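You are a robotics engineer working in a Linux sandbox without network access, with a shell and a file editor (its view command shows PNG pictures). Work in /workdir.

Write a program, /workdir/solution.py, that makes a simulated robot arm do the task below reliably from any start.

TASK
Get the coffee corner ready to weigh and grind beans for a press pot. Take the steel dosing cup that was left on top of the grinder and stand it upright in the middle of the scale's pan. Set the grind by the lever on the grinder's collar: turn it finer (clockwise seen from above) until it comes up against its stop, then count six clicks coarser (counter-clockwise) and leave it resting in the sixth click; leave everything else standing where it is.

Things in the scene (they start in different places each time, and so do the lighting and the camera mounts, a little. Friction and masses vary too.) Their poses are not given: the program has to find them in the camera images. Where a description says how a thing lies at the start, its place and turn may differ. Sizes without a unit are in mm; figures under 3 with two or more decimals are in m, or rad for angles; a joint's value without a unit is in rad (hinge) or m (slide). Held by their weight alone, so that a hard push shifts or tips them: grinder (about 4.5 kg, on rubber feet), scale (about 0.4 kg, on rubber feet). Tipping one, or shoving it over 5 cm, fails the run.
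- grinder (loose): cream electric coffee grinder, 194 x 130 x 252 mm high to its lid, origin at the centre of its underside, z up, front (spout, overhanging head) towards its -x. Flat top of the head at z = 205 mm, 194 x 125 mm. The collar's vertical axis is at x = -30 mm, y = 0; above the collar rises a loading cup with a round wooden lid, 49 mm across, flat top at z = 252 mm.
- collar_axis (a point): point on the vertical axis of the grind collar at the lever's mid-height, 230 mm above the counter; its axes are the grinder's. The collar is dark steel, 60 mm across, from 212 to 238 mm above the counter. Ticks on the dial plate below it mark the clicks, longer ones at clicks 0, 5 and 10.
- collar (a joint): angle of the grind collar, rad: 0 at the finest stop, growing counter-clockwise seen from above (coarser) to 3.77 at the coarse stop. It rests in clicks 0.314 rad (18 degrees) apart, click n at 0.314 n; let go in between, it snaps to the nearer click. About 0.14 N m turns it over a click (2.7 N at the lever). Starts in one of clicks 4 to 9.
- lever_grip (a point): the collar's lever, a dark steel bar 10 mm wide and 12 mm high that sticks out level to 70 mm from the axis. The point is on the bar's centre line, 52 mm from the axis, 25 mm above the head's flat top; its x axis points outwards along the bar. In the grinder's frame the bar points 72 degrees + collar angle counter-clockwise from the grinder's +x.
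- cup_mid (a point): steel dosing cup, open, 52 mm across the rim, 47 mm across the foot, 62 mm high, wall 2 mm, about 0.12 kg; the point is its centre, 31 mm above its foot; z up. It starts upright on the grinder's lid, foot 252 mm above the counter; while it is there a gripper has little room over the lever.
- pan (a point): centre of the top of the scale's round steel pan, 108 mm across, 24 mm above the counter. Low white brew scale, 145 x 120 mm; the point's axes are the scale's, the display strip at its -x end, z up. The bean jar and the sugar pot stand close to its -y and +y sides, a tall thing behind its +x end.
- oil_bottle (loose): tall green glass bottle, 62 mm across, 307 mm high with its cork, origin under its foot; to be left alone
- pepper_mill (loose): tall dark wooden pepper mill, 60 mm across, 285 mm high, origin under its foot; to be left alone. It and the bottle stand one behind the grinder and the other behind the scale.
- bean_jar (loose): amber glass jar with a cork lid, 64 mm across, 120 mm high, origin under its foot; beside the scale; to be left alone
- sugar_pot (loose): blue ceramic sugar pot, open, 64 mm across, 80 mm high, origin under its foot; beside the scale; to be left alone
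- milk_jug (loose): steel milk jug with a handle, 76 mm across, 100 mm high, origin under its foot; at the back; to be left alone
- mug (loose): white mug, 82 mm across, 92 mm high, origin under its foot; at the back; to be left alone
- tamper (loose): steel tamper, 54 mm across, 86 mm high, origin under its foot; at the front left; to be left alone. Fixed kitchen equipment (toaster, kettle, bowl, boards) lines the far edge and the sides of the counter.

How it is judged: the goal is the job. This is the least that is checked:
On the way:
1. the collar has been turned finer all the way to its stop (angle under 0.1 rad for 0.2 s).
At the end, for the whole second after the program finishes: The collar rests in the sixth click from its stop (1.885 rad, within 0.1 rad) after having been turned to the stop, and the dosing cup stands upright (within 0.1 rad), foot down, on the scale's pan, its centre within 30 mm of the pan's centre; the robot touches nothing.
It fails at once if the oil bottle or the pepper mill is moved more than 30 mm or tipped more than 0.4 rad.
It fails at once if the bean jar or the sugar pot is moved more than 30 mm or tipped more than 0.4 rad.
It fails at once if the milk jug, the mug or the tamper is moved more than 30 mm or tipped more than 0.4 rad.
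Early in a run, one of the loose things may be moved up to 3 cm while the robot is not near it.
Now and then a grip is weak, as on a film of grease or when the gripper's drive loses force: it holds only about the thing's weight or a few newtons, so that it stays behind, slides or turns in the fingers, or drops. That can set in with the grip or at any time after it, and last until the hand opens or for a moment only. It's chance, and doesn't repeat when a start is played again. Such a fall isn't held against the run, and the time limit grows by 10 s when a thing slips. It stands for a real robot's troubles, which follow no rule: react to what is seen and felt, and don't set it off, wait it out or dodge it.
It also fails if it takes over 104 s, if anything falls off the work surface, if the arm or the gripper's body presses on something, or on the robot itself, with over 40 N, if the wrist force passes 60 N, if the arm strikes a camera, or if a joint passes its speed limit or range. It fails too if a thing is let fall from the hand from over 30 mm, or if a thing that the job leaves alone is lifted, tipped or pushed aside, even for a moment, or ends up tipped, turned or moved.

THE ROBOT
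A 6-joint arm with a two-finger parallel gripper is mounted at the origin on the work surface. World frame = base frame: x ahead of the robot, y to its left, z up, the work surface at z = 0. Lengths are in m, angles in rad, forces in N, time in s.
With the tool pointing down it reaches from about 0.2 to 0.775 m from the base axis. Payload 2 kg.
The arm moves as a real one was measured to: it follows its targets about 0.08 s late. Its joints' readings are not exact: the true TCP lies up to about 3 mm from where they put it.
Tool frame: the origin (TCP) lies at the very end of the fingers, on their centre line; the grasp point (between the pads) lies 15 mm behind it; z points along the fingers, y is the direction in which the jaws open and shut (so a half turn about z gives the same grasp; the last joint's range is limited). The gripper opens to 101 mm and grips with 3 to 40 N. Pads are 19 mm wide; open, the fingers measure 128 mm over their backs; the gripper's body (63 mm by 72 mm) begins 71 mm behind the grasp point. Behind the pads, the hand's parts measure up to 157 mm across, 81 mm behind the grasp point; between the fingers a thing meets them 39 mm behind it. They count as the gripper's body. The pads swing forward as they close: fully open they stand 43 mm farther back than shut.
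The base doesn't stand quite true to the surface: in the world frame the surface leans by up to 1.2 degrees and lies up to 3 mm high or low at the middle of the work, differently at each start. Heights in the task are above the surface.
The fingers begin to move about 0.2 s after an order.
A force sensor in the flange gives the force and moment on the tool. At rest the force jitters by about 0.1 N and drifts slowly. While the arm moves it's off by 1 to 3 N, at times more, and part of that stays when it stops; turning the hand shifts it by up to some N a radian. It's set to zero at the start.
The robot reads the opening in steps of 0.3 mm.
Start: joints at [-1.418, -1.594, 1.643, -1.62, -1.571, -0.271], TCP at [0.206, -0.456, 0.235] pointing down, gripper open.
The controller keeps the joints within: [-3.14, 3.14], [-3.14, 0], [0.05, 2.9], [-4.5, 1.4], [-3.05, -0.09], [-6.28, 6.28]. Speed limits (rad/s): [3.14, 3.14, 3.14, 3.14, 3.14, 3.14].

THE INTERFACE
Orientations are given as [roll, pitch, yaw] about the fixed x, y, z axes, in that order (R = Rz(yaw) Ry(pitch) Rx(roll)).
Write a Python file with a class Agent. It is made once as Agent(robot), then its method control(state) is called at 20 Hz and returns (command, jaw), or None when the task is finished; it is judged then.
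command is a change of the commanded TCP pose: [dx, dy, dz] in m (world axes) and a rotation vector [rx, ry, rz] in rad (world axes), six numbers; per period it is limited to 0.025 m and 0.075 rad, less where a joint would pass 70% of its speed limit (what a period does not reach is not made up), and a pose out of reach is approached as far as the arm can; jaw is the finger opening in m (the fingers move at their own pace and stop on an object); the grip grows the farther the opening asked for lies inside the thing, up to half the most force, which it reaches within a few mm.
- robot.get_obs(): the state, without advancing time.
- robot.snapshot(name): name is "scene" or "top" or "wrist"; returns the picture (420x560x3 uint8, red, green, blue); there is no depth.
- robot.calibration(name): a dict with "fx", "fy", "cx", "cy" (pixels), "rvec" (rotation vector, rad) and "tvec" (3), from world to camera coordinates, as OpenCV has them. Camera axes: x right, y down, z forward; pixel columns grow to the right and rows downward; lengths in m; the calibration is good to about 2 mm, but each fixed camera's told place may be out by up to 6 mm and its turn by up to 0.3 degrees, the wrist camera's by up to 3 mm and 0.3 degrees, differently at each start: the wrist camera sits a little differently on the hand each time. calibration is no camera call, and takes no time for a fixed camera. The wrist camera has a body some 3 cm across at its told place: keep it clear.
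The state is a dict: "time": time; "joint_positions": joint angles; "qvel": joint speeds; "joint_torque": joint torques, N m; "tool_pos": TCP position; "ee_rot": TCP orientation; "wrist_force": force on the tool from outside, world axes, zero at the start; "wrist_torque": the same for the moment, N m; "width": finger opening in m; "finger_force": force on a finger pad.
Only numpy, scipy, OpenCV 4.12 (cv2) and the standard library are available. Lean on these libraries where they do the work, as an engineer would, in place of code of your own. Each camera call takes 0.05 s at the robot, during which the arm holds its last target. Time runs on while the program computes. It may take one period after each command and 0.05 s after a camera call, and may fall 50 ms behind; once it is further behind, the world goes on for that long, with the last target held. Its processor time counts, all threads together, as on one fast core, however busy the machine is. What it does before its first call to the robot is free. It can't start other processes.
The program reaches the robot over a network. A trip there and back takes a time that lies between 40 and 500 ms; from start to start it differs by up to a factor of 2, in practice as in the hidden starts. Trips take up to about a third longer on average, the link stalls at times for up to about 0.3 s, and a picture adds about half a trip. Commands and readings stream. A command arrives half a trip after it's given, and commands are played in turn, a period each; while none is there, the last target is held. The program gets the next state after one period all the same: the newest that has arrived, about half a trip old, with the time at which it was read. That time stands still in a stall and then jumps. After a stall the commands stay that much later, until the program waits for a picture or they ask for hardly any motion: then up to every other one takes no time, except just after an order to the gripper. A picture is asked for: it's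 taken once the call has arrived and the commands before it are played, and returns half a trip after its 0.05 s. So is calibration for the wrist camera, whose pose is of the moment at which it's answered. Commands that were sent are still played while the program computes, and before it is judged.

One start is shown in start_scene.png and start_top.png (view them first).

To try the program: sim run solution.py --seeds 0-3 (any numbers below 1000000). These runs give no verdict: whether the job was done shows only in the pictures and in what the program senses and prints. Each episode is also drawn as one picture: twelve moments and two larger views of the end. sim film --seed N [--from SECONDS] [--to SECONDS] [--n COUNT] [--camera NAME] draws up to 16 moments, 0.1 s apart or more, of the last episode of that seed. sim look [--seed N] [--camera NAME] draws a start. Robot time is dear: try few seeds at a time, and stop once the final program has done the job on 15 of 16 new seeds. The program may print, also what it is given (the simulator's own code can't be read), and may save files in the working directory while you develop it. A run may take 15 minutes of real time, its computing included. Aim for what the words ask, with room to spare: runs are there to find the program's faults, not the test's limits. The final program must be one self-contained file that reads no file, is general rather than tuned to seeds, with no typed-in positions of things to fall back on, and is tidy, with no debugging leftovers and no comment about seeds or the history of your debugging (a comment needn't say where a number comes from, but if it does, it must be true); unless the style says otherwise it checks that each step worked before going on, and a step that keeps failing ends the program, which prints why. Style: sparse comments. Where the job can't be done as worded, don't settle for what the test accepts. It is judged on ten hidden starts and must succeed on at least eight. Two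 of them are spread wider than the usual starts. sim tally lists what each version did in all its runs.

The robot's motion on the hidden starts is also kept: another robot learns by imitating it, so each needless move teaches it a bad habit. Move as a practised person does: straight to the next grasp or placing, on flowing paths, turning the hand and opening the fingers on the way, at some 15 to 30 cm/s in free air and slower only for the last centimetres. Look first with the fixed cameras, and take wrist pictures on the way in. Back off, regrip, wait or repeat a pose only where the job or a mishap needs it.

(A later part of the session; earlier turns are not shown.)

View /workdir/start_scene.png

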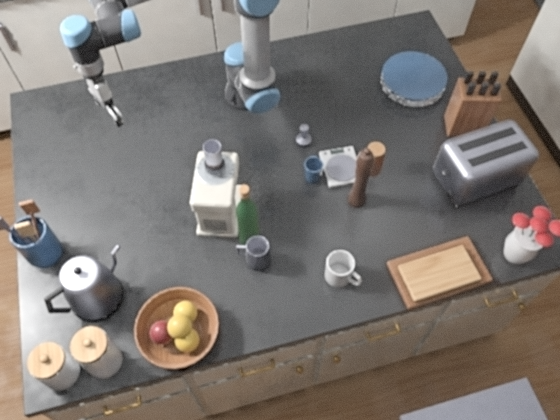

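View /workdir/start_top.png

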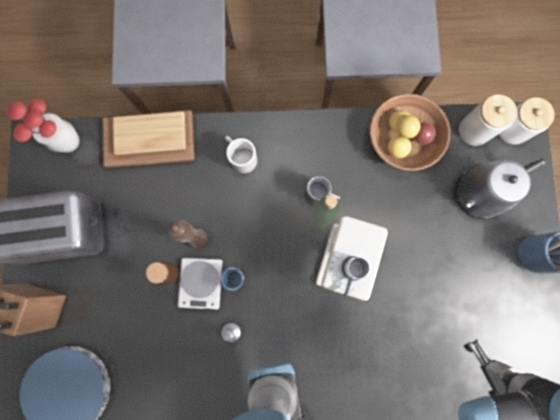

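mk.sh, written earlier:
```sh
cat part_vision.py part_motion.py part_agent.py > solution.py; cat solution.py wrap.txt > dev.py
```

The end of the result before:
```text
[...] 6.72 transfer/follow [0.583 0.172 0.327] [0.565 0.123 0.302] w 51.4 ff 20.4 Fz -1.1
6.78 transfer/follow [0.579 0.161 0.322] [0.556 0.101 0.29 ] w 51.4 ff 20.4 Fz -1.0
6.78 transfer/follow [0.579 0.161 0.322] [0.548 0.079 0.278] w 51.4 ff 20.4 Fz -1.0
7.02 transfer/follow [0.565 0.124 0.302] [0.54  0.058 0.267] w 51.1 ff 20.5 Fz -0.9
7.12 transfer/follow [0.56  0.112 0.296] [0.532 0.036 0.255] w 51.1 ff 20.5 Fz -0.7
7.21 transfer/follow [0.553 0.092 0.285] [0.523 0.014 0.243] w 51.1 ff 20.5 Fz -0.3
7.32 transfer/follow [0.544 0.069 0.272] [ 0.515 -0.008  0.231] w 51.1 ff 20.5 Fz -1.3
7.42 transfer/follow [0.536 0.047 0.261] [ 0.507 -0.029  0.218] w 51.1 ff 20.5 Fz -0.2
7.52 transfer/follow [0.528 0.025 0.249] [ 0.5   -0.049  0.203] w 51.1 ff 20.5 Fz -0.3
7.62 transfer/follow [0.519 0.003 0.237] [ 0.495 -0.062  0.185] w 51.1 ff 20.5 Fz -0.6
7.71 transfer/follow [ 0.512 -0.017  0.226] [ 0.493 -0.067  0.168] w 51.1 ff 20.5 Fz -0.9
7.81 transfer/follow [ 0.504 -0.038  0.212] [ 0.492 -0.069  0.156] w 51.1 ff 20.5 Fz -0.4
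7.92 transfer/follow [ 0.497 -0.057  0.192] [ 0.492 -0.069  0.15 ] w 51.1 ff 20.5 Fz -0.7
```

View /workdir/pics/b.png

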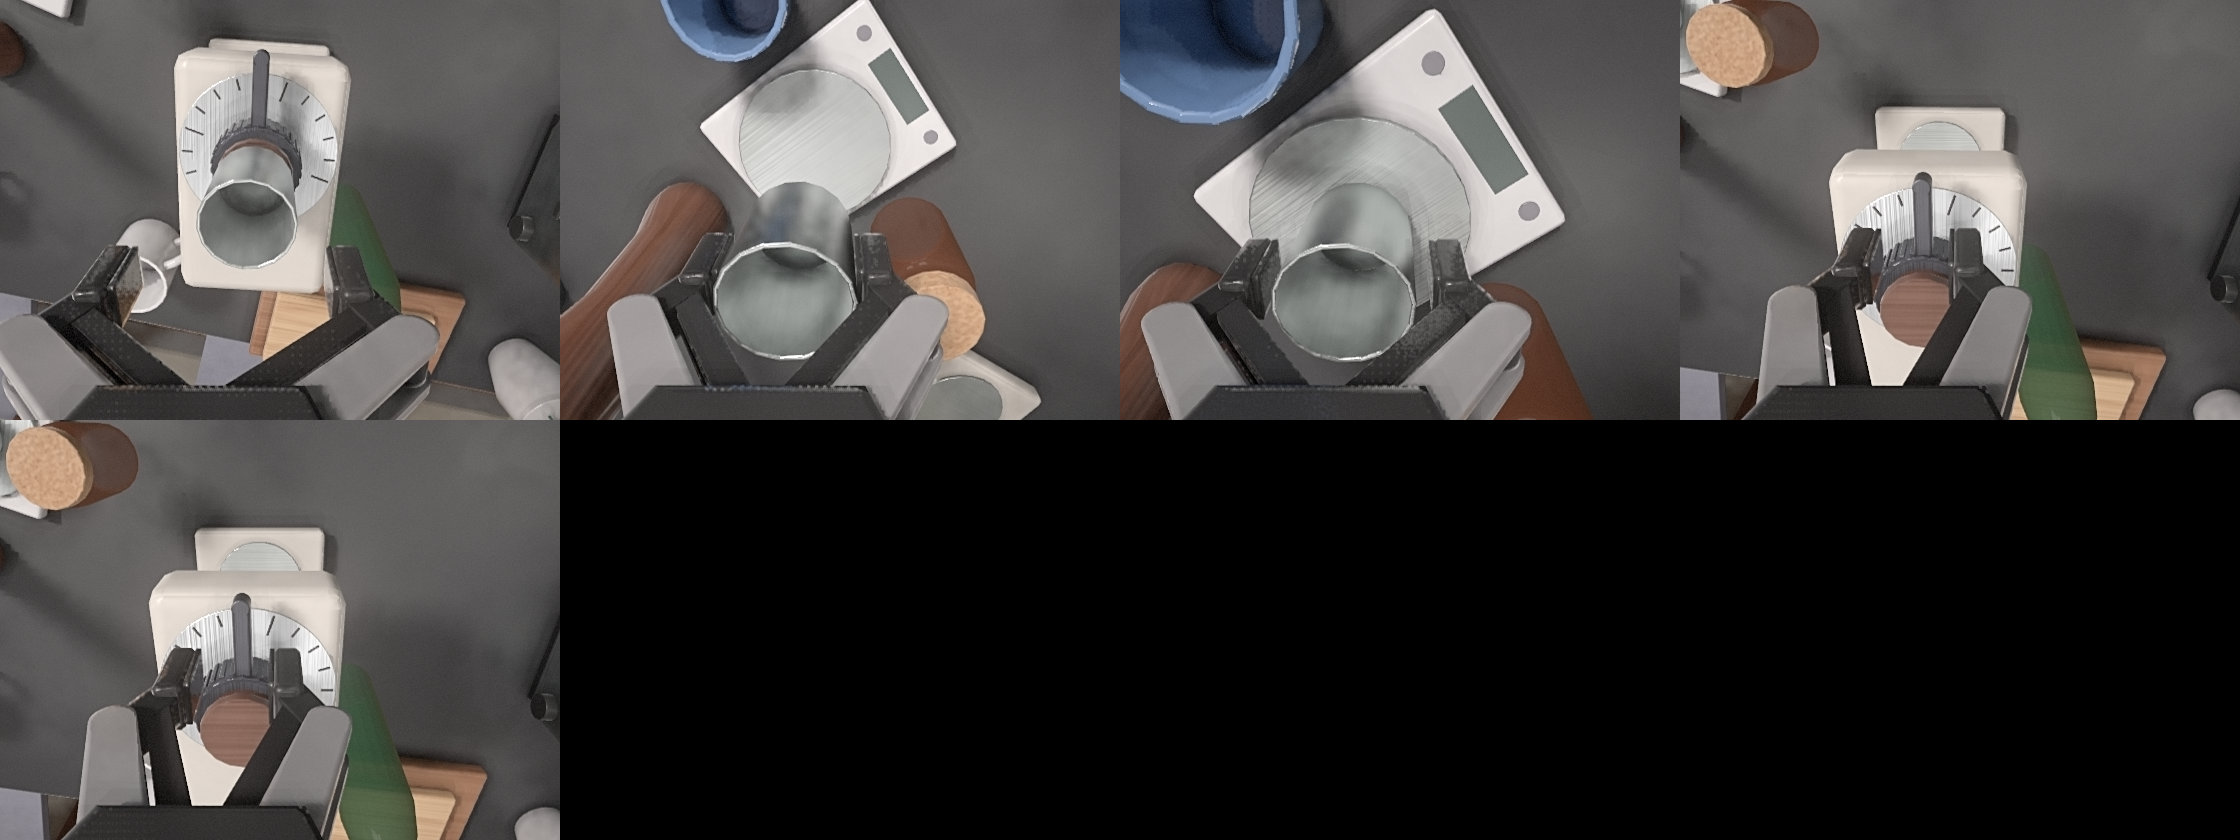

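```bash
cd /workdir; python3 - <<'E'
def rep(s,a,b):
    assert s.count(a)==1,(s.count(a),a)
    return s.replace(a,b)
s=open('part_motion.py').read()
a=s.index("def arm_spheres");b=s.index("def block(")
s=s[:a]+'''def arm_spheres(tcp, pointing):
    """For each tool pose: centres on the wrist and forearm, centres on the upper arm, reach to spare."""
    wrist = tcp - 0.333 * pointing
    radius = np.maximum(np.hypot(wrist[:, 0], wrist[:, 1]), 0.14)
    bearing = np.arctan2(wrist[:, 1], wrist[:, 0]) - np.arcsin(0.1333 / radius)
    left = np.c_[-np.sin(bearing), np.cos(bearing), 0 * bearing]
    inward = np.cross(left, pointing)
    bend = wrist + 0.0997 * inward / np.linalg.norm(inward, axis=1, keepdims=True)
    forearm_end = bend - 0.1333 * left
    shoulder = up(0.1625)
    chord = forearm_end - shoulder
    span = np.linalg.norm(chord, axis=1, keepdims=True)
    rise = np.sqrt(np.maximum(0.41 ** 2 - span ** 2 / 4, 0))
    elbow = shoulder + chord / 2 + rise * np.cross(chord / span, left)
    lower = [wrist, (wrist + bend) / 2, bend, bend - 0.07 * left, bend - 0.16 * left]
    lower += [forearm_end + share * (elbow - forearm_end) for share in (0, 0.17, 0.35, 0.55)]
    upper = [shoulder + 0.14 * left + share * (elbow - shoulder) for share in (-0.03, 0.15, 0.35, 0.55, 0.75)]
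    upper += [shoulder + 0.07 * left, shoulder + 0 * left]
    return np.stack(lower, axis=1), np.stack(upper, axis=1), np.minimum(0.815 - span[:, 0], radius - 0.2)


'''+s[b:]
a=s.index("def robot_spheres");b=s.index("def gaps_to")
s=s[:a]+'''def robot_spheres(poses, spheres):
    """Centres and radii that cover the hand and forearm; the arm's slack, negative where it
    cannot reach or would touch itself."""
    tools = attitude(poses).as_matrix()
    lower, upper, reach = arm_spheres(poses[:, :3], tools[:, :, 2])
    hand = poses[:, None, :3] + spheres[:, :3] @ tools.transpose(0, 2, 1)
    centres, radii = np.concatenate([hand, lower], axis=1), np.r_[spheres[:, 3], [0.042] * lower.shape[1]]
    to_upper = np.linalg.norm(centres[:, :-4, None] - upper[:, None], axis=3) - radii[:-4, None] - 0.085
    to_forearm = np.linalg.norm(hand[:, :, None] - lower[:, None, -4:], axis=3) - spheres[:, 3:] - 0.055
    return centres, radii, np.min([reach, to_upper.min(axis=(1, 2)), to_forearm.min(axis=(1, 2))], axis=0)


'''+s[b:]
s=s.replace("and the length of arm to spare.","and the arm's slack.").replace("spare","slack").replace("reach to slack","reach to spare")
s=rep(s,"negative also where the arm cannot reach.","negative also where the arm has no slack.")
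open('part_motion.py','w').write(s)

s=open('part_agent.py').read()
s=rep(s,"else self.plan_quarter_turn(cup)","else self.plan_righting(cup)")
s=rep(s,'''        hover = raised(place, 0.11 if upright else 0.04)
''','''        hover = raised(place, 0.04)
        if upright:
            hover[:3] += up(0.07) - 0.025 * unit(self.scale_heading)
''')
s=rep(s,"self.aim_at_pan(in_hand(CUP_HEIGHT / 2))","self.aim_at_pan(in_hand(CUP_HEIGHT / 2), 0.002 if self.on_lid(cup) else 0.007)")
s=rep(s,"        if cup.centre[2] > self.counter_height() + LID_Z:\n","        if self.on_lid(cup):\n")
s=rep(s,'''    def cup_lost(self):''','''    def on_lid(self, cup):
        return cup.centre[2] > self.counter_height() + LID_Z

    def cup_lost(self):''')
s=rep(s,"def aim_at_pan(self, rim_in_hand):","def aim_at_pan(self, rim_in_hand, doubt):")
s=rep(s,'''        doubt = 0.002
        if not self.see_pan(view):
            self.see_pan_from_afar()
            doubt = 0.008
''','''        if not self.see_pan(view) and not self.cup_lost():
            self.see_pan_from_afar()
            doubt += 0.006
''')
s=rep(s,"abs(seen[2] - rim[2]) > 0.004","abs(seen[2] - rim[2]) > 0.0035")
s=rep(s,"        if not (yield from self.set_down(place, doubt, 0.01)):","        if self.cup_lost() or not (yield from self.set_down(place, doubt, 0.012)):")
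a=s.index("    def plan_quarter_turn");b=s.index("    # The lever")
s=s[:a]+'''    def plan_righting(self, cup):
        """A quarter turn on the way to a free spot; failing that, only the move to the free spot."""
        plan = self.plan_swing(cup, np.radians(88), np.radians([20, 30, 40, 50, 60, 70]))
        plan = plan or self.plan_swing(cup, 0.0, np.radians([0, 20, -20, 40, -40]))
        if plan is None:
            raise Failure("there is no room to pick up the fallen cup")
        return plan

    def free_spot(self, cup):
        spots = cup.centre + np.array([r * unit(a) for r in (0, 0.07, 0.14, 0.21, 0.28)
                                       for a in np.arange(12) * np.pi / 6])
        spots[:, 2] = self.counter_height()
        room = np.minimum(distance_aside(spots, self.blocks()).min(axis=1), 0.13)
        awkward = np.maximum(abs(np.linalg.norm(spots[:, :2], axis=1) - 0.46) - 0.05, 0)
        return spots[np.argmax(room - awkward - 0.15 * np.linalg.norm((spots - cup.centre)[:, :2], axis=1))]

    def plan_swing(self, cup, swing, slants):
        """A slanted grasp, and the release after the hand has swung about the jaws' axis."""
        lying = abs(cup.axis[2]) < 0.5
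        yaws = self.yaws_round(cup.centre, 17)
        easy_yaw = yaws.mean()
        if lying:
            heading = np.arctan2(cup.axis[1], cup.axis[0])
            turns = [(easy_yaw + wrap(heading + flip - easy_yaw), sign * slant)
                     for flip, sign in ((0, 1), (np.pi, -1)) for slant in slants]
            grasp = cup.centre + 0.008 * cup.axis + up(0.004)
        else:
            turns = [(yaw, sign * slant) for yaw in yaws for sign in (1, -1) for slant in slants]
            grasp = cup.centre + up(0.008)
        picks = np.array([backed(pose_at(grasp, *turn), -0.023) for turn in turns])

        blocks, hand = self.blocks(), hand_spheres(CUP_OPENING)
        counter = [block(np.zeros(2), self.counter_height(), 2.0)]

        def gaps_at(poses):
            body_gaps = 0.004 + clearance(poses, hand[:7], counter)
            return np.minimum(np.minimum(approach_clearance(poses, hand, blocks), body_gaps), 0.025)

        spot = self.free_spot(cup)
        centre = resting_cup(spot, cup.axis if not swing else up(1) if lying else unit(0)).centre
        pick_gaps = gaps_at(picks)
        order = np.argsort(0.001 * abs(picks[:, 3] - easy_yaw) + 0.003 * abs(abs(picks[:, 4]) - swing / 2) - pick_gaps)
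        best, best_merit = None, -np.inf
        for pick, pick_gap in zip(picks[order[:12]], pick_gaps[order]):
            tilt = pick[4] - np.sign(pick[4]) * swing
            places = np.array([pose_at(centre, yaw, tilt) for yaw in np.r_[pick[3], self.yaws_round(spot, 17)]])
            places[:, :3] += attitude(places).apply(attitude(pick).inv().apply(pick[:3] - cup.centre))
            gaps = np.minimum(gaps_at(places), pick_gap)
            merits = gaps - 0.002 * abs(places[:, 3] - pick[3]) - 0.004 * abs(abs(tilt) - swing / 2)
            merits[gaps < 0.002] = -np.inf
            if merits.max() > best_merit:
                best, best_merit = (pick, places[np.argmax(merits)], spot), merits.max()
        return best

'''+s[b:]
s=rep(s,"abs(hovers[:, 3] - yaws[6])","abs(hovers[:, 3] - yaws.mean())")
s=rep(s,"block(np.zeros(2), 0.25, 0.09)]","block(np.zeros(2), 0.12, 0.08)]")
open('part_agent.py','w').write(s)
E
sh mk.sh; python3 t6.py
cat > t7.py <<'E'
from lib import *
import time
exec(open('solution.py').read())
np.set_printoptions(precision=3,suppress=True,linewidth=170)
def mk(p):
    K=p[2];return View(p[1],dict(fx=K[0,0],fy=K[1,1],cx=K[0,2],cy=K[1,2]),p[3],p[4])
rng=np.random.default_rng(1);o=[]
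for f in ('d/k12.pkl','d/k4.pkl','d/k11.pkl'):
    L,P=pickle.load(open(f,'rb'));a=Agent.__new__(Agent);a.first_views=V=[mk(P[0]),mk(P[1])];g=find_box(V[0],grinder_pattern,HEAD_Z)
    a.dial=g[0]+AXIS_X*unit(g[1])+up(.002);a.grinder_heading=g[1];a.collar=None;a.clutter=[];a.see_dial(mk(P[2]));a.see_scale_and_bystanders(V);a.winding=-2*np.pi
    a.camera_place=np.array([.095,.019,-.174])
    grid_=np.stack(np.meshgrid(np.arange(0.15, 0.85, 0.005), np.arange(-0.55, 0.55, 0.005)), -1);a.clutter=a.find_clutter(grid_[::4,::4])
    im=V[0].plan(V[0].image,.05,(.1,-.6),(.8,1.2),.0015).copy();G=np.stack(np.meshgrid(.1+np.arange(im.shape[1])*.0015,-.6+np.arange(im.shape[0])*.0015),-1)
    im[abs(distance_aside(G,a.blocks()).min(-1))<.0012]=(255,0,0);res={}
    for it in range(150):
        p=np.array([rng.uniform(.22,.72),rng.uniform(-.4,.4),a.counter_height()])
        if distance_aside(p,a.blocks()).min()<.033: continue
        cup=resting_cup(p,unit(rng.uniform(0,6.3)) if it%3 else up(rng.choice([-1,1])))
        a.wrist_view=None;a.jaw=.076;a.pose=pose_at([.165,-.365,.378],-4.29);st='look'
        try:
            ps=[]
            try:
                for x in a.look_at(p): ps.append(x)
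            except TypeError: pass
            if not ps: raise Failure('nohover')
            a.pose=ps[-1];st='plan';up_=cup.axis[2]>.9;pick,place,_=a.plan_to_pan(cup) if up_ else a.plan_righting(cup);st='in'
            route([a.pose],[backed(pick,.11),backed(pick,.06),pick],hand_spheres(.076),a.blocks());st='carry';hv=raised(place,.11 if up_ else .04)
            route([pick,raised(pick,.05),raised(pick,.075)],[raised(hv,.05),hv],hand_spheres(.052),a.blocks());st='ok' if up_ or place[4]!=pick[4] else 'shift'
        except Failure: pass
        res[st]=res.get(st,0)+1;cv2.circle(im,((p[:2]-(.1,-.6))/.0015).astype(int),5,{'ok':(0,255,0),'shift':(0,200,255),'plan':(255,0,255)}.get(st,(255,255,0)),-1)
    print(res);o.append(im)
save('a',np.hstack(o))
E
python3 t7.py
```

View /workdir/pics/a.png

```text
334 0 [0.005 0.03 ]
[[0.064 0.032 0.021 0.038 0.    0.007]
 [0.112 0.038 0.022 0.041 0.    0.05 ]
 [0.134 0.048 0.025 0.056 0.    0.07 ]
 [0.196 0.054 0.038 0.076 0.35  0.07 ]]
[[0.355 0.33  0.282]
 [0.356 0.33  0.283]
 [0.356 0.331 0.287]
 [0.356 0.405 0.438]]
12 {'ok': 57, 'shift': 9, 'in': 4, 'plan': 11, 'carry': 4, 'look': 2}
12 {'ok': 90, 'shift': 9, 'plan': 4, 'in': 2}
12 {'shift': 15, 'ok': 78, 'plan': 9, 'in': 3, 'look': 1}
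```

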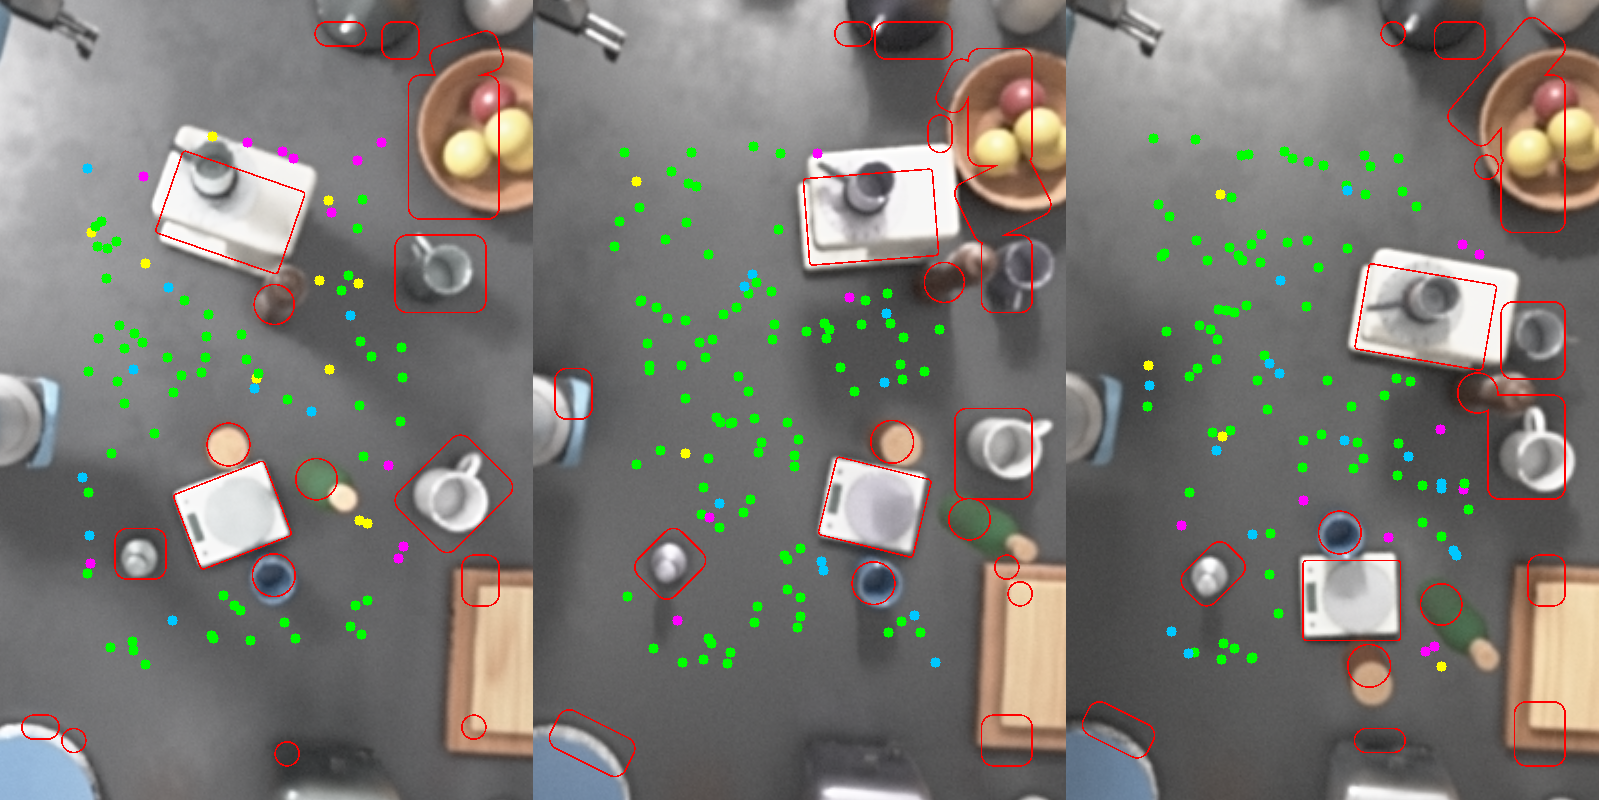

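```bash
cd /workdir; sed -i '/#DBG/d' part_vision.py; sh mk.sh
cat > slip.txt <<'E'

_B2 = Agent
class Agent(_B2):
    n = 0; forced = False
    def control(s, st):
        out = super().control(st)
        if out is None: return out
        if s.jaw == LEVER_GRIP:
            s.n += 1
            if s.n in SLIP_AT: s.forced = True
        else: s.forced = False
        return (out[0], 0.022) if s.forced else out
E
(cat dev.py slip.txt; echo "SLIP_AT=(50,215)") > devslip.py; sim run devslip.py --seeds 14 | sed 's/np.float64//g; s/array//g' | cut -c1-170
for x in "0.25 13" "0.2 15"; do set -- $x; (cat dev.py drop.txt; echo "DROP_AT=$1") > devdrop.py; sim run devdrop.py --seeds $2 | sed 's/np.float64//g; s/array//g' | cut -c1-170; done
```

```bash
cd /workdir; sed -n '/^class Agent/,$p' solution.py; awk 'length>120' solution.py | wc -l; wc -l solution.py
```

```text
seed 14: ran (42.94 s, 0.37 s of it while the program computed)
  peaks (forces smoothed over 0.04 s; joint_speed as a share of its limit): {'wrist_N': 19.51, 'joint_speed': 0.37}
  printed:
    dial True [ 0.6034 -0.1703  0.2107] 42.19 6.97 mount [0. 0. 0.]
    find_rim (([ 0.6064, -0.1708,  0.3177]), 0.700664758682251)
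    find_pan (([0.6683, 0.1752, 0.0238]), (0.14635771032103992))
    find_rim (([0.6356, 0.1744, 0.196 ]), 0.6487106680870056)
    find_pan (([0.6679, 0.1756, 0.0241]), (0.14560856250828735))
    find_rim (([0.6714, 0.1766, 0.0861]), 0.6774862408638)
    dial True [ 0.6017 -0.1708  0.2091] 42.49 6.97 mount [2.2 0.8 0. ]
    The lever did not follow the hand: letting go to look.
    dial True [ 0.6013 -0.1709  0.2106] 42.29 5.0 mount [1.8 0.4 0. ]
    The lever did not follow the hand: letting go to look.
    dial False [ 0.6001 -0.1703  0.209 ] 42.29 5.0 mount [1.8 0.4 0. ]
    dial True [ 0.6018 -0.1713  0.2112] 42.37 0.78 mount [1.8 0.4 0. ]
    dial True [ 0.6017 -0.171   0.2104] 42.28 5.81 mount [2.  0.4 0. ]
    Done: the cup stands on the pan and the lever rests in the sixth click.
    /workdir/d/r21761475.pkl lag 0.32
seed 14 drawn, picture: /workdir/pics/film_41_14.png
1 run
seed 13: ran (41.94 s, 1.12 s of it while the program computed)
  peaks (forces smoothed over 0.04 s; joint_speed as a share of its limit): {'wrist_N': 19.22, 'joint_speed': 0.55}
  printed:
    dial True [0.5892 0.2015 0.2099] 10.21 6.03 mount [0. 0. 0.]
    find_rim (([0.5937, 0.2005, 0.3169]), 0.7282903790473938)
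    find_pan None
    find_rim (([ 0.4621, -0.0664,  0.196 ]), 0.1728108525276184)
    find_rim (([ 0.4651, -0.0614,  0.186 ]), 0.1426393687725067)
    find_rim (([ 0.4736, -0.0629,  0.176 ]), 0.1345849186182022)
    find_rim (([ 0.4771, -0.0589,  0.166 ]), 0.0906514823436737)
    The cup has slipped from the fingers.
    find_pan None
    find_cup (Cup(centre=([ 0.5049, -0.0915,  0.0488]), axis=([-0.2077, -0.9774,  0.04  ])), (0.37993406104994043))
    The cup is not firmly in the fingers.
    find_pan None
    find_cup (Cup(centre=([ 0.4634, -0.049 ,  0.0548]), axis=([0.3088, 0.9503, 0.04  ])), (0.3137251186924083))
    find_cup (Cup(centre=([ 0.2665, -0.222 ,  0.0296]), axis=([ 0.5442, -0.838 ,  0.04  ])), (0.5202851609778082))
    find_cup (Cup(centre=([ 0.3025, -0.2846,  0.0339]), axis=([0., 0., 1.])), (0.6749778420712242))
    find_pan (([ 0.4858, -0.0732,  0.0264]), (-0.17176501918605017))
    find_rim (([ 0.4636, -0.0669,  0.196 ]), 0.583861768245697)
    find_pan (([ 0.4857, -0.0731,  0.0269]), (-0.17018777004442037))
    find_rim (([ 0.4867, -0.0741,  0.0889]), 0.5800312161445618)
    Done: the cup stands on the pan and the lever rests in the sixth click.
    /workdir/d/r21770818.pkl lag 0.27
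seed 13 drawn, picture: /workdir/pics/film_42_13.png
1 run
seed 15: stopped at 60.08 s: the arm or the gripper's body pressed on something with over 40 N (60.08 s, 1.6 s of it while the program computed)
  peaks (forces smoothed over 0.04 s; joint_speed as a share of its limit): {'wrist_N': 16.54, 'joint_speed': 0.69}
  printed:
    dial True [0.501  0.319  0.2117] -18.74 9.03 mount [0. 0. 0.]
    find_rim (([0.504 , 0.3195, 0.3187]), 0.7635934948921204)
    The cup has slipped from the fingers.
    find_pan (([ 0.5182, -0.1573,  0.0209]), (-0.11223577689474055))
    find_cup (Cup(centre=([ 0.5394, -0.131 ,  0.0467]), axis=([0.0871, 0.9954, 0.04  ])), (0.43318912876029075))
    The cup is not firmly in the fingers.
    find_pan (([ 0.5225, -0.1495,  0.0223]), (-0.10052344865192381))
    find_cup (Cup(centre=([ 0.5499, -0.1635,  0.0479]), axis=([0., 0., 1.])), (0.3152816268628457))
    find_cup (Cup(centre=([ 0.2625, -0.143 ,  0.0255]), axis=([-0.9503,  0.3088,  0.04  ])), (0.4857872204768373))
    find_cup (Cup(centre=([ 0.2605, -0.3545,  0.0235]), axis=([ 0.9736, -0.2248,  0.04  ])), (0.475762040912989))
    find_cup (Cup(centre=([ 0.2595, -0.358 ,  0.0297]), axis=([ 0.,  0., -1.])), (0.5727932297492818))
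    find_cup (Cup(centre=([ 0.249 , -0.3565,  0.0235]), axis=([-0.2417,  0.9695,  0.04  ])), (0.4465615834873391))
seed 15 drawn, picture: /workdir/pics/film_43_15.png
1 run
```

```text
class Agent:
    def __init__(self, robot):
        self.robot = robot
        self.state = robot.get_obs()
        self.pose = self.first_pose = pose_at(self.state["tool_pos"], self.state["ee_rot"][2])
        self.jaw = self.state["width"]
        self.commanded = attitude(self.pose)
        self.mount_error = np.zeros(3)
        self.collar = None
        self.clutter = []
        self.job = self.run()

    def control(self, state):
        self.fresh = state["time"] > self.state["time"]
        self.state = state
        try:
            target = next(self.job, None)
        except Failure as reason:
            print(f"Stopped: {reason}.")
            return None
        if target is None:
            return None
        command = np.r_[target[:3] - self.pose[:3], (attitude(target) * self.commanded.inv()).as_rotvec()]
        self.pose, self.commanded = target, attitude(target)
        return command, self.jaw

    def run(self):
        self.survey()
        yield from self.move_cup()
        yield from self.set_grind()
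        print("Done: the cup stands on the pan and the lever rests in the sixth click.")

    # Sensing

    def tool(self):
        return Rotation.from_euler("xyz", self.state["ee_rot"]).as_matrix()

    def fixed_view(self, name):
        return View(self.robot.snapshot(name), self.robot.calibration(name))

    def wrist_view(self):
        image = self.robot.snapshot("wrist")
        self.state = self.robot.get_obs()
        tool = self.tool()
        if abs(self.state["qvel"]).max() < 0.02 and np.linalg.norm(self.state["tool_pos"] - self.pose[:3]) > 0.003:
            # The controller has dropped some of the motion.
            self.pose = pose_at(self.state["tool_pos"], *self.pose[3:])
            self.commanded = Rotation.from_matrix(tool)
        place = self.state["tool_pos"] + tool @ (self.camera_place + self.mount_error)
        return View(image, self.lens, tool @ self.camera_turn, place)

    def survey(self):
        views = self.first_views = [self.fixed_view("top"), self.fixed_view("scene")]
        asked = self.robot.get_obs()["time"]
        self.lens = self.robot.calibration("wrist")
        self.state = self.robot.get_obs()
        # Time from a command to the reading that shows its effect.
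        self.lag = 1.2 * (self.state["time"] - asked) + 0.13
        camera = View(views[0].image, self.lens)
        self.camera_turn = self.tool().T @ camera.rot
        self.camera_place = self.tool().T @ (camera.pos - self.state["tool_pos"])

        grinder, self.grinder_heading, contrast = find_box(views[0], grinder_pattern, HEAD_Z)
        if contrast < 35:
            raise Failure("the grinder is not in the top picture")
        self.dial = grinder + AXIS_X * unit(self.grinder_heading) + up(DIAL_Z - HEAD_Z)
        self.see_scale_and_bystanders(views)

        # Wind the last joint the way that leaves it room for the swing to the stop.
        last_joint = np.arctan2(self.dial[1], self.dial[0]) - self.grinder_heading - STOP_BEARING
        self.winding = -2 * np.pi if last_joint < 0.05 else 0.0

    def see_scale_and_bystanders(self, views):
        grinder = self.dial - AXIS_X * unit(self.grinder_heading)
        scale, self.scale_heading, contrast = find_box(views[0], scale_pattern, SCALE_Z, taken=grinder)
        if contrast < 35:
            raise Failure("the scale is not in the top picture")
        self.pan = scale + PAN_X * unit(self.scale_heading) + up(PAN_Z - SCALE_Z)
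        masks = [colour_masks(view) for view in views]
        self.bystanders = []
        for name, (radius, height, _) in BYSTANDERS.items():
            hosts = (scale, grinder) if height > 0.2 else (scale,)
            place, fit = max((find_bystander(name, views, masks, around(host, 0.23)) for host in hosts),
                             key=lambda found: found[1])
            if fit < 0.15:
                raise Failure(f"the {name} is not in the pictures")
            self.bystanders.append(block(place, height, radius))

    def see_dial(self, view):
        found = find_dial(view, self.dial, self.grinder_heading)
        if found is not None:
            self.dial, self.grinder_heading = found
            self.collar = find_collar_angle(view, self.dial, self.grinder_heading)
        return found is not None

    def see_pan(self, view):
        found = find_pan(view, self.pan, self.scale_heading)
        if found is not None:
            self.pan, self.scale_heading = found
        return found is not None

    def counter_height(self):
        return self.dial[2] - DIAL_Z

    def supports(self):
        """The things a cup can rest on: scale, grinder and lid."""
        grinder = self.dial - AXIS_X * unit(self.grinder_heading)
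        scale = self.pan - PAN_X * unit(self.scale_heading)
        return [block(scale, self.pan[2], 0.005, (0.068, 0.055), self.scale_heading),
                block(grinder, self.dial[2], 0.005, (0.092, 0.06), self.grinder_heading),
                block(self.dial, self.counter_height() + LID_Z, 0.03)]

    def blocks(self):
        blocks = [*self.supports(), *self.bystanders, *self.clutter, block(np.zeros(2), 0.12, 0.08)]
        if self.collar is not None:
            bearing = self.grinder_heading + STOP_BEARING + self.collar
            top = self.counter_height() + LEVER_Z + 0.006
            blocks.append(block(self.dial + 0.035 * unit(bearing), top, 0.005, (0.03, 0), bearing))
        return blocks

    def floor_under(self, points):
        supports = np.array(self.supports())
        heights = np.where(distance_aside(points, supports) < 0, supports[:, 2], self.counter_height())
        return np.concatenate([points[..., :2], heights.max(axis=-1, keepdims=True)], axis=-1)

    # Moving

    def facing(self, bearing):
        """The yaw that puts the wrist camera towards this bearing."""
        return bearing + self.winding

    def yaws_round(self, place, count):
        return self.facing(np.arctan2(place[1], place[0]) + np.pi) + np.linspace(-2.9, 2.9, count)

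    def follow(self, path, speed=0.28, grip=None, halt=None):
        """Run along the path and order the grip just before its end. False if halt() cut it short."""
        poses = timed(path, speed)
        for k, pose in enumerate(poses):
            if halt and halt():
                ticks = k - 1 + np.cumsum([0.8, 0.6, 0.4, 0.2, 0])
                yield from np.stack([np.interp(ticks, range(len(poses)), c) for c in poses.T], axis=1)
                return False
            if grip is not None and k >= len(poses) - 5:
                self.jaw = grip
            yield pose
        return True

    def travel(self, arrive, opening, rise=0.0, avoid=()):
        """Move the empty hand, drawn back by rise first, and set the fingers once they are free."""
        start = self.pose
        leave = [start, backed(start, rise / 2), backed(start, rise)] if rise else [start]
        path = route(leave, arrive, hand_spheres(max(opening, self.jaw)), [*self.blocks(), *avoid])
        poses = timed(path, 0.28)
        for k, pose in enumerate(poses):
            if np.linalg.norm(pose[:3] - start[:3]) >= 0.6 * rise or k == len(poses) - 1:
                self.jaw = opening
            yield pose

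    def descend(self, goal, **options):
        height = self.pose[2] - goal[2]
        path = spline([self.pose, raised(goal, 0.92 * height), raised(goal, 0.5 * height), goal])
        return (yield from self.follow(path, 0.16, **options))

    def hold(self, seconds):
        for _ in range(round(seconds / DT)):
            yield self.pose

    def wait_for(self, condition, seconds):
        for _ in range(round((seconds + 1.5 * self.lag) / DT)):
            if condition():
                break
            yield self.pose
        return condition()

    def creep(self):
        """Travel per period when feeling for a contact: little is added while the news is under way."""
        return 0.0012 / self.lag * DT

    def grip_weak(self):
        return self.state["finger_force"] < 10

    def gripped(self, least, most):
        """Wait for the fingers to close on a thing this wide; take a weak grip afresh."""
        def fits():
            return least < self.state["width"] < most

        def firm():
            return fits() and self.state["finger_force"] > 12

        for _ in range(2):
            yield from self.wait_for(lambda: firm() or self.state["width"] < least, 0.8)
            if firm() or not fits():
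                break
            print("The grip is weak: gripping again.")
            grip, self.jaw = self.jaw, most + 0.008
            yield from self.wait_for(lambda: self.state["width"] > most + 0.004, 0.8)
            self.jaw = grip
            yield from self.wait_for(firm, 0.8)
        return firm()

    # The cup

    def move_cup(self):
        cup = yield from self.cup_on_lid(0.0)
        for _ in range(2 * TRIES):
            if cup is None:
                cup = yield from self.search_for_cup()
            if cup.axis[2] > 0.9 and np.linalg.norm(cup.centre - up(CUP_HEIGHT / 2) - self.pan) < CENTRED:
                return
            cup = yield from self.transfer(cup)
        raise Failure("the cup could not be stood on the pan")

    def cup_on_lid(self, rise):
        rim = self.dial + up(LID_Z - DIAL_Z + CUP_HEIGHT)
        hover = pose_at(rim + up(0.025), self.facing(self.grinder_heading + np.pi))
        hover[:2] *= min(1, 0.67 / np.linalg.norm(hover[:2]))
        arrive = [hover] if np.linalg.norm(hover[:2] - self.pose[:2]) < 0.1 else [raised(hover, 0.03), hover]
        yield from self.travel(arrive, CUP_OPENING, rise, [block(rim, rim[2], CUP_RADIUS)])
        view = self.wrist_view()
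        if not self.see_dial(view):
            yield from self.dial_from_higher_up()
            view = self.wrist_view()
        rim, clearness = find_rim(view, self.dial + up(LID_Z - DIAL_Z + CUP_HEIGHT), 0.022)
        return Cup(rim - up(CUP_HEIGHT / 2), up(1)) if clearness > 0.42 else None

    def dial_from_higher_up(self):
        for shift in (0.0, 0.4, -0.4):
            hover = pose_at(self.dial + up(0.16), self.facing(self.grinder_heading + np.pi + shift))
            hover[:2] *= min(1, 0.65 / np.linalg.norm(hover[:2]))
            yield from self.travel([hover], self.jaw)
            if self.see_dial(self.wrist_view()):
                return
        raise Failure("the ticks on the grinder's dial cannot be made out")

    def transfer(self, cup):
        """Take an upright cup to the pan, or give a fallen one a quarter turn. Returns it if seen again."""
        upright = cup.axis[2] > 0.9
        pick, place, goal = self.plan_to_pan(cup) if upright else self.plan_righting(cup)
        if not (yield from self.grasp_cup(pick)):
            print("The cup is not firmly in the fingers.")
            return (yield from self.let_go_and_look(cup, pick))

        def in_hand(along):
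            return attitude(pick).inv().apply(cup.centre + along * cup.axis - pick[:3])

        def near(pose, distance):
            return np.linalg.norm(self.state["tool_pos"][:2] - pose[:2]) < distance

        def trouble():
            return self.cup_lost() or (self.grip_weak() and near(pick, 0.01))

        spheres = np.r_[hand_spheres(0.052), [np.r_[in_hand(along), 0.027] for along in (-0.009, 0.012)]]
        hover = raised(place, 0.04)
        if upright:
            hover[:3] += up(0.07) - 0.025 * unit(self.scale_heading)
        leave = [pick, raised(pick, 0.05), raised(pick, 0.075)]
        while not (yield from self.follow(route(leave, [raised(hover, 0.05), hover], spheres, self.blocks()),
                                          halt=trouble)):
            yield from self.wait_for(self.cup_lost, 0.0)
            if self.cup_lost():
                print("The cup has slipped from the fingers.")
                if near(pick, 0.07):
                    return (yield from self.let_go_and_look(cup, pick))
                return (yield from self.look_at(goal)) if near(place, 0.05) else None
            if self.grip_weak():
                print("The grip has gone weak: putting the cup back.")
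                yield from self.set_down(pick, 0.002, 0.0)
                return (yield from self.let_go_and_look(cup, pick))
            leave = [self.pose, raised(pick, 0.075)]

        if upright:
            place, doubt = self.aim_at_pan(in_hand(CUP_HEIGHT / 2), 0.002 if self.on_lid(cup) else 0.007)
        else:
            doubt = 0.004 + 0.02 * np.linalg.norm(place[:2] - pick[:2])
        if self.cup_lost() or not (yield from self.set_down(place, doubt, 0.012)):
            print("The cup has slipped from the fingers.")
        elif upright and (yield from self.cup_on_pan()):
            return resting_cup(self.pan, up(1))
        found = yield from self.look_at(goal, 0.09)
        if found is not None and cup.axis[2] < -0.9:
            # Just laid down, the cup's open end is known better than a picture shows it.
            laid = (attitude(place) * attitude(pick).inv()).apply(cup.axis)
            if found.axis @ laid < -0.7:
                return Cup(found.centre, found.axis * [-1, -1, 1])
        return found

    def grasp_cup(self, pick):
        self.jaw = CUP_OPENING
        if np.linalg.norm(pick[:2] - self.pose[:2]) < 0.1 and abs(pick - self.pose)[3:].max() < 0.3:
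            yield from self.descend(pick, grip=CUP_GRIP)
        else:
            arrive = [backed(pick, 0.11), backed(pick, 0.06), pick]
            path = route([self.pose], arrive, hand_spheres(CUP_OPENING), self.blocks())
            yield from self.follow(path, 0.2, grip=CUP_GRIP)
        return (yield from self.gripped(0.043, 0.056))

    def let_go_and_look(self, cup, pick):
        rise = 0.0
        if np.linalg.norm(self.pose[:3] - pick[:3]) < 0.045:
            self.jaw, rise = max(self.jaw, RELEASE_OPENING), 0.06
            yield from self.hold(0.4)
        if self.on_lid(cup):
            return (yield from self.cup_on_lid(rise))
        return (yield from self.look_at(self.floor_under(cup.centre), rise))

    def on_lid(self, cup):
        return cup.centre[2] > self.counter_height() + LID_Z

    def cup_lost(self):
        return self.state["width"] < 0.042

    def plan_to_pan(self, cup):
        grasp = cup.centre + up(0.006)
        yaws = np.r_[self.pose[3], self.yaws_round(cup.centre, 21)]
        picks = np.array([backed(pose_at(grasp, yaw, tilt), -0.023) for tilt in (0, 0.35, -0.35) for yaw in yaws])
        gaps = approach_clearance(picks, hand_spheres(CUP_OPENING), self.blocks())
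        pick = picks[np.argmax(np.minimum(gaps, 0.015) - 0.002 * abs(picks[:, 3] - self.pose[3]) - 0.02 * abs(picks[:, 4]))]
        if gaps.max() < 0.002:
            raise Failure("there is no room for the hand round the cup")

        # Held askew to the scale, the fingers pass between the jar, the pot and the tall thing.
        grasp = self.pan + up(CUP_HEIGHT / 2 + 0.006)
        yaws = self.facing(self.scale_heading + np.pi) + np.array([-0.9, -0.7, 0.7, 0.9])
        places = np.array([backed(pose_at(grasp, yaw, pick[4]), -0.023) for yaw in yaws])
        gaps = approach_clearance(places, hand_spheres(RELEASE_OPENING), self.bystanders)
        place = places[np.argmax(np.minimum(gaps, 0.022) - 0.005 * abs(yaws - pick[3]))]
        return pick, place, self.pan

    def aim_at_pan(self, rim_in_hand, doubt):
        """Look at the pan and the held cup; the pose that sets it down, and the doubt about its height."""
        view = self.wrist_view()
        if not self.see_pan(view) and not self.cup_lost():
            self.see_pan_from_afar()
            doubt += 0.006

        rim = self.pose[:3] + attitude(self.pose).apply(rim_in_hand)
        ahead = unit(self.pose[3])
        for slide in (0, 0.01, 0.02, 0.03):
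            seen, clearness = find_rim(view, rim - up(slide), 0.012)
            if clearness > 0.42:
                # The cup can slide along the pads: follow the line of sight to the jaws' mid-plane.
                seen = view.pos + (seen - view.pos) * ((rim - view.pos) @ ahead) / ((seen - view.pos) @ ahead)
                if abs(seen[2] - rim[2]) > 0.0035:
                    print(f"The cup has slid {1000 * (rim[2] - seen[2]):.0f} mm in the fingers.")
                    doubt += 0.006
                    rim = seen
                break
        else:
            doubt += 0.02
        return self.pose + np.r_[self.pan + up(CUP_HEIGHT) - rim, 0, 0], doubt

    def see_pan_from_afar(self):
        """The scene camera looks past the hand."""
        scale, heading, contrast = find_box(self.fixed_view("scene"), scale_pattern, SCALE_Z, around(self.pan, 0.14))
        pan = scale + PAN_X * unit(heading) + up(PAN_Z - SCALE_Z)
        if contrast < 35 or np.linalg.norm(pan - self.pan) > 0.05:
            raise Failure("the scale's pan cannot be made out")
        self.pan = pan if np.linalg.norm(pan - self.pan) > 0.018 else self.pan

    def set_down(self, place, doubt, beyond):
        """Lower the cup until it is borne, and let go. False if it fell before."""
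        free = self.state["wrist_force"][2]

        def over():
            near = self.state["tool_pos"][2] < place[2] + doubt + 0.003
            return self.cup_lost() or self.state["wrist_force"][2] - free > (3 if near else 9)

        yield from self.descend(raised(place, doubt), halt=over)
        while not over() and self.pose[2] > place[2] - beyond:
            yield raised(self.pose, -self.creep())
        if self.cup_lost():
            return False
        self.jaw = RELEASE_OPENING
        yield from self.hold(0.35)
        return True

    def cup_on_pan(self):
        view = self.wrist_view()
        if not (yield from self.wait_for(lambda: self.state["width"] > 0.055, 1.0)):
            raise Failure("the fingers do not let go of the cup")
        self.see_pan(view)
        rim, clearness = find_rim(view, self.pan + up(CUP_HEIGHT), 0.02)
        return clearness > 0.38 and np.linalg.norm(rim[:2] - self.pan[:2]) < CENTRED

    # A fallen cup

    def search_for_cup(self):
        start = self.first_pose
        park = pose_at(0.8 * start[:3] + up(0.19), self.facing(np.arctan2(start[1], start[0]) + np.pi))
        for _ in range(2):
            yield from self.travel([park], CUP_OPENING, 0.06 if self.pose[2] < 0.2 else 0.0)
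            views = [self.fixed_view("top"), self.fixed_view("scene")]
            self.see_scale_and_bystanders(views)
            grid = np.stack(np.meshgrid(np.arange(0.15, 0.85, 0.005), np.arange(-0.55, 0.55, 0.005)), -1)
            self.clutter = self.find_clutter(grid[::4, ::4])

            centres, radii, _ = robot_spheres(np.array([start, park]), hand_spheres(0.1))
            ignored = np.c_[centres.reshape(-1, 3), np.tile(radii, 2) + 0.035]
            ignored = np.r_[ignored, [np.r_[self.dial + up(z), 0.04] for z in (0.05, 0.075, 0.1)]]
            floors = self.floor_under(grid)
            top, scene = (view.sample(change(first, view, ignored), floors + up(0.03))
                          for first, view in zip(self.first_views, views))
            score = np.sqrt(top * scene) + 0.3 * (top + scene)
            for _ in range(3):
                floor = floors[np.unravel_index(np.argmax(score), score.shape)]
                score[np.linalg.norm(grid - floor[:2], axis=-1) < 0.07] = 0
                cup = yield from self.look_at(floor)
                if cup is not None:
                    return cup
            cup = yield from self.cup_on_lid(0.0)
            if cup is not None:
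                return cup
        raise Failure("the fallen cup cannot be found")

    def find_clutter(self, grid):
        """Blocks for the other things on the counter, where both first pictures show something."""
        points = np.dstack([grid, np.full(grid.shape[:2], 0.05)])
        marks = [view.sample(cv2.GaussianBlur(abs(detail(view.image)), (0, 0), 2.5), points) for view in self.first_views]
        known = distance_aside(points, [*self.supports(), *self.bystanders]).min(axis=-1) < 0.035
        mask = ((np.min(marks, axis=0) > 0.11) & ~known).astype(np.uint8)
        outlines, _ = cv2.findContours(mask, cv2.RETR_EXTERNAL, cv2.CHAIN_APPROX_SIMPLE)
        boxes = [cv2.minAreaRect(grid[o[:, 0, 1], o[:, 0, 0]].astype(np.float32)) for o in outlines]
        return [block(centre, 0.10, 0.018, np.array(size) / 2, np.radians(angle)) for centre, size, angle in boxes]

    def look_at(self, floor, rise=0.0):
        """Find the cup with the wrist camera from above this spot."""
        yaws = self.yaws_round(floor, 13)
        hovers = np.array([pose_at(floor + up(z) - 0.02 * unit(yaw), yaw)
                           for z in (0.13, 0.2, 0.28, 0.35) for yaw in yaws])
        gaps = clearance(hovers, hand_spheres(CUP_OPENING), self.blocks())
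        eyes = hovers[:, :3] + attitude(hovers).apply(self.camera_place)
        sight = floor + up(0.03) + np.linspace(0.15, 1, 12)[:, None, None] * (eyes - floor - up(0.03))
        blocks = np.array(self.blocks())
        hidden = ((distance_aside(sight, blocks) < 0.02) & (sight[..., 2:] < blocks[:, 2])).any(axis=(0, 2))
        merit = np.minimum(gaps, 0.035) - 0.05 * hovers[:, 2] - 0.003 * abs(hovers[:, 3] - yaws.mean()) - 0.02 * hidden
        best = np.argmax(merit)
        if gaps[best] < 0.01:
            return None
        yield from self.travel([hovers[best]], CUP_OPENING, rise, [block(floor, floor[2] + CUP_HEIGHT, 0.03)])
        view = self.wrist_view()
        if np.linalg.norm(floor[:2] - self.pan[:2]) < 0.06:
            self.see_pan(view)
        cup, clearness = find_cup(view, floor, 0.044)
        return cup if clearness > 0.34 else None

    def plan_righting(self, cup):
        """A quarter turn on the way to a free spot; failing that, only the move to the free spot."""
        plan = self.plan_swing(cup, np.radians(88), np.radians([20, 30, 40, 50, 60, 70]))
        plan = plan or self.plan_swing(cup, 0.0, np.radians([0, 20, -20, 40, -40]))
        if plan is None:
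            raise Failure("there is no room to pick up the fallen cup")
        return plan

    def free_spot(self, cup):
        spots = cup.centre + np.array([r * unit(a) for r in (0, 0.07, 0.14, 0.21, 0.28)
                                       for a in np.arange(12) * np.pi / 6])
        spots[:, 2] = self.counter_height()
        room = np.minimum(distance_aside(spots, self.blocks()).min(axis=1), 0.13)
        awkward = np.maximum(abs(np.linalg.norm(spots[:, :2], axis=1) - 0.46) - 0.05, 0)
        return spots[np.argmax(room - awkward - 0.15 * np.linalg.norm((spots - cup.centre)[:, :2], axis=1))]

    def plan_swing(self, cup, swing, slants):
        """A slanted grasp, and the release after the hand has swung about the jaws' axis."""
        lying = abs(cup.axis[2]) < 0.5
        yaws = self.yaws_round(cup.centre, 17)
        easy_yaw = yaws.mean()
        if lying:
            heading = np.arctan2(cup.axis[1], cup.axis[0])
            turns = [(easy_yaw + wrap(heading + flip - easy_yaw), sign * slant)
                     for flip, sign in ((0, 1), (np.pi, -1)) for slant in slants]
            grasp = cup.centre + 0.008 * cup.axis + up(0.004)
        else:
            turns = [(yaw, sign * slant) for yaw in yaws for sign in (1, -1) for slant in slants]
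            grasp = cup.centre + up(0.008)
        picks = np.array([backed(pose_at(grasp, *turn), -0.023) for turn in turns])

        blocks, hand = self.blocks(), hand_spheres(CUP_OPENING)
        counter = [block(np.zeros(2), self.counter_height(), 2.0)]

        def gaps_at(poses):
            body_gaps = 0.004 + clearance(poses, hand[:7], counter)
            return np.minimum(np.minimum(approach_clearance(poses, hand, blocks), body_gaps), 0.025)

        spot = self.free_spot(cup)
        centre = resting_cup(spot, cup.axis if not swing else up(1) if lying else unit(0)).centre
        pick_gaps = gaps_at(picks)
        order = np.argsort(0.001 * abs(picks[:, 3] - easy_yaw) + 0.003 * abs(abs(picks[:, 4]) - swing / 2) - pick_gaps)
        best, best_merit = None, -np.inf
        for pick, pick_gap in zip(picks[order[:12]], pick_gaps[order]):
            tilt = pick[4] - np.sign(pick[4]) * swing
            places = np.array([pose_at(centre, yaw, tilt) for yaw in np.r_[pick[3], self.yaws_round(spot, 17)]])
            places[:, :3] += attitude(places).apply(attitude(pick).inv().apply(pick[:3] - cup.centre))
            gaps = np.minimum(gaps_at(places), pick_gap)
            merits = gaps - 0.002 * abs(places[:, 3] - pick[3]) - 0.004 * abs(abs(tilt) - swing / 2)
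            merits[gaps < 0.002] = -np.inf
            if merits.max() > best_merit:
                best, best_merit = (pick, places[np.argmax(merits)], spot), merits.max()
        return best

    # The lever

    def set_grind(self):
        cup = block(self.pan, self.pan[2] + CUP_HEIGHT, CUP_RADIUS)
        hover = raised(self.lever_pose(WANTED_CLICK * CLICK if self.collar is None else self.collar), 0.055)
        yield from self.travel([raised(hover, 0.02), hover], LEVER_OPENING, 0.10 if self.pose[2] < 0.1 else 0.0, [cup])
        from_stop = False
        for _ in range(TRIES + 1):
            click = yield from self.read_click()
            if from_stop and click == WANTED_CLICK:
                return
            self.idle, self.past_last_click = self.wrench(), False
            angle = click * CLICK
            yield from self.descend(self.lever_pose(angle), grip=LEVER_GRIP)
            holding = yield from self.gripped(0.0075, 0.0125)
            if holding and not from_stop:
                holding = yield from self.turn(angle, 0.0)
                if holding:
                    angle = yield from self.press_on_stop()
                    from_stop = holding = angle is not None
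            if holding:
                holding = yield from self.turn(angle, WANTED_CLICK * CLICK)
            if not holding:
                print("The lever did not follow the hand: letting go to look.")
            self.jaw = LEVER_OPENING
            yield from self.hold(0.25 if holding else 0.6)
            yield from self.follow(spline([self.pose, raised(self.pose, 0.058)]), 0.2)
        raise Failure("the lever could not be set to the sixth click from its stop")

    def read_click(self):
        view = self.wrist_view()
        if abs(self.state["width"] - LEVER_OPENING) < 0.001:
            error = find_mount_error(view, self.state["tool_pos"], self.tool())
            if error is not None:
                self.mount_error += error
                view.pos = view.pos + self.tool() @ error
        if not self.see_dial(view) or self.collar is None:
            yield from self.dial_from_higher_up()
        if self.collar is None or abs(wrap(self.collar, CLICK)) > 0.08:
            raise Failure("the lever cannot be seen resting in a click")
        return round(self.collar / CLICK)

    def lever_pose(self, angle, lead=0.0):
        bearing = self.grinder_heading + STOP_BEARING + angle
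        return pose_at(self.dial + GRIP_RADIUS * unit(bearing) + up(0.012), self.facing(bearing) + lead)

    def wrench(self):
        """Outward, clockwise and downward force on the fingers, and the clockwise twist."""
        tool = self.tool()
        # The moments give the sideways forces with far less drift than the force readings.
        moment = tool.T @ self.state["wrist_torque"]
        return np.array([moment[1] / 0.33, -moment[0] / 0.33, tool[:, 2] @ self.state["wrist_force"], moment[2]])

    def hand_angle(self):
        return wrap(self.state["ee_rot"][2] - self.grinder_heading - STOP_BEARING - np.pi / 2) + np.pi / 2

    def resistance(self):
        """The collar's torque against turning finer."""
        _, clockwise, _, twist = self.wrench() - self.idle
        return -(twist + clockwise * GRIP_RADIUS)

    def lever_follows(self):
        if self.hand_angle() < 0.6 * CLICK and self.resistance() < 0.3:
            self.past_last_click = True
        outward, clockwise, _, _ = self.wrench() - self.idle
        return 0.0075 < self.state["width"] < 0.013 and np.hypot(outward, clockwise) < 28

    def turn(self, start, end):
        """Swing the lever. The clicks are stiff enough to rock the grinder, so the hand twists
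        ahead of the bar and the pads bear part of the load as a couple."""
        arc = np.outer(np.linspace(start, end, 60), [GRIP_RADIUS, 0, 0, 0, 0])
        angles = timed(arc, TURN_RATE * GRIP_RADIUS, 0.07)[:, 0] / GRIP_RADIUS
        rates = np.gradient(np.r_[start, angles, end], DT)[1:-1]
        for angle, lead in zip(angles, TWIST_LEAD * gaussian_filter1d(rates, 1, mode="constant")):
            if not self.lever_follows():
                return False
            if self.fresh:
                # Give way along the bar, and lean on it to steady the grinder.
                outward, _, downward, _ = self.wrench() - self.idle
                give = np.clip([outward, 0, 0.5 * (downward + 12)], -12, 12)
                self.dial = self.dial + self.tool() @ give * DT / (8000 * (0.6 + 1.5 * self.lag))
            yield self.lever_pose(angle, lead)
        return True

    def press_on_stop(self):
        """Edge on until the stop resists; the angle reached, or None."""
        angle = 0.0
        while angle > -0.13 and self.lever_follows():
            if self.hand_angle() < 0.04 and self.resistance() > 0.35:
                yield from self.hold(0.15)
                return angle if self.past_last_click else None
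            angle -= self.creep() / GRIP_RADIUS
            yield self.lever_pose(angle)
        return None
2
1109 solution.py
```

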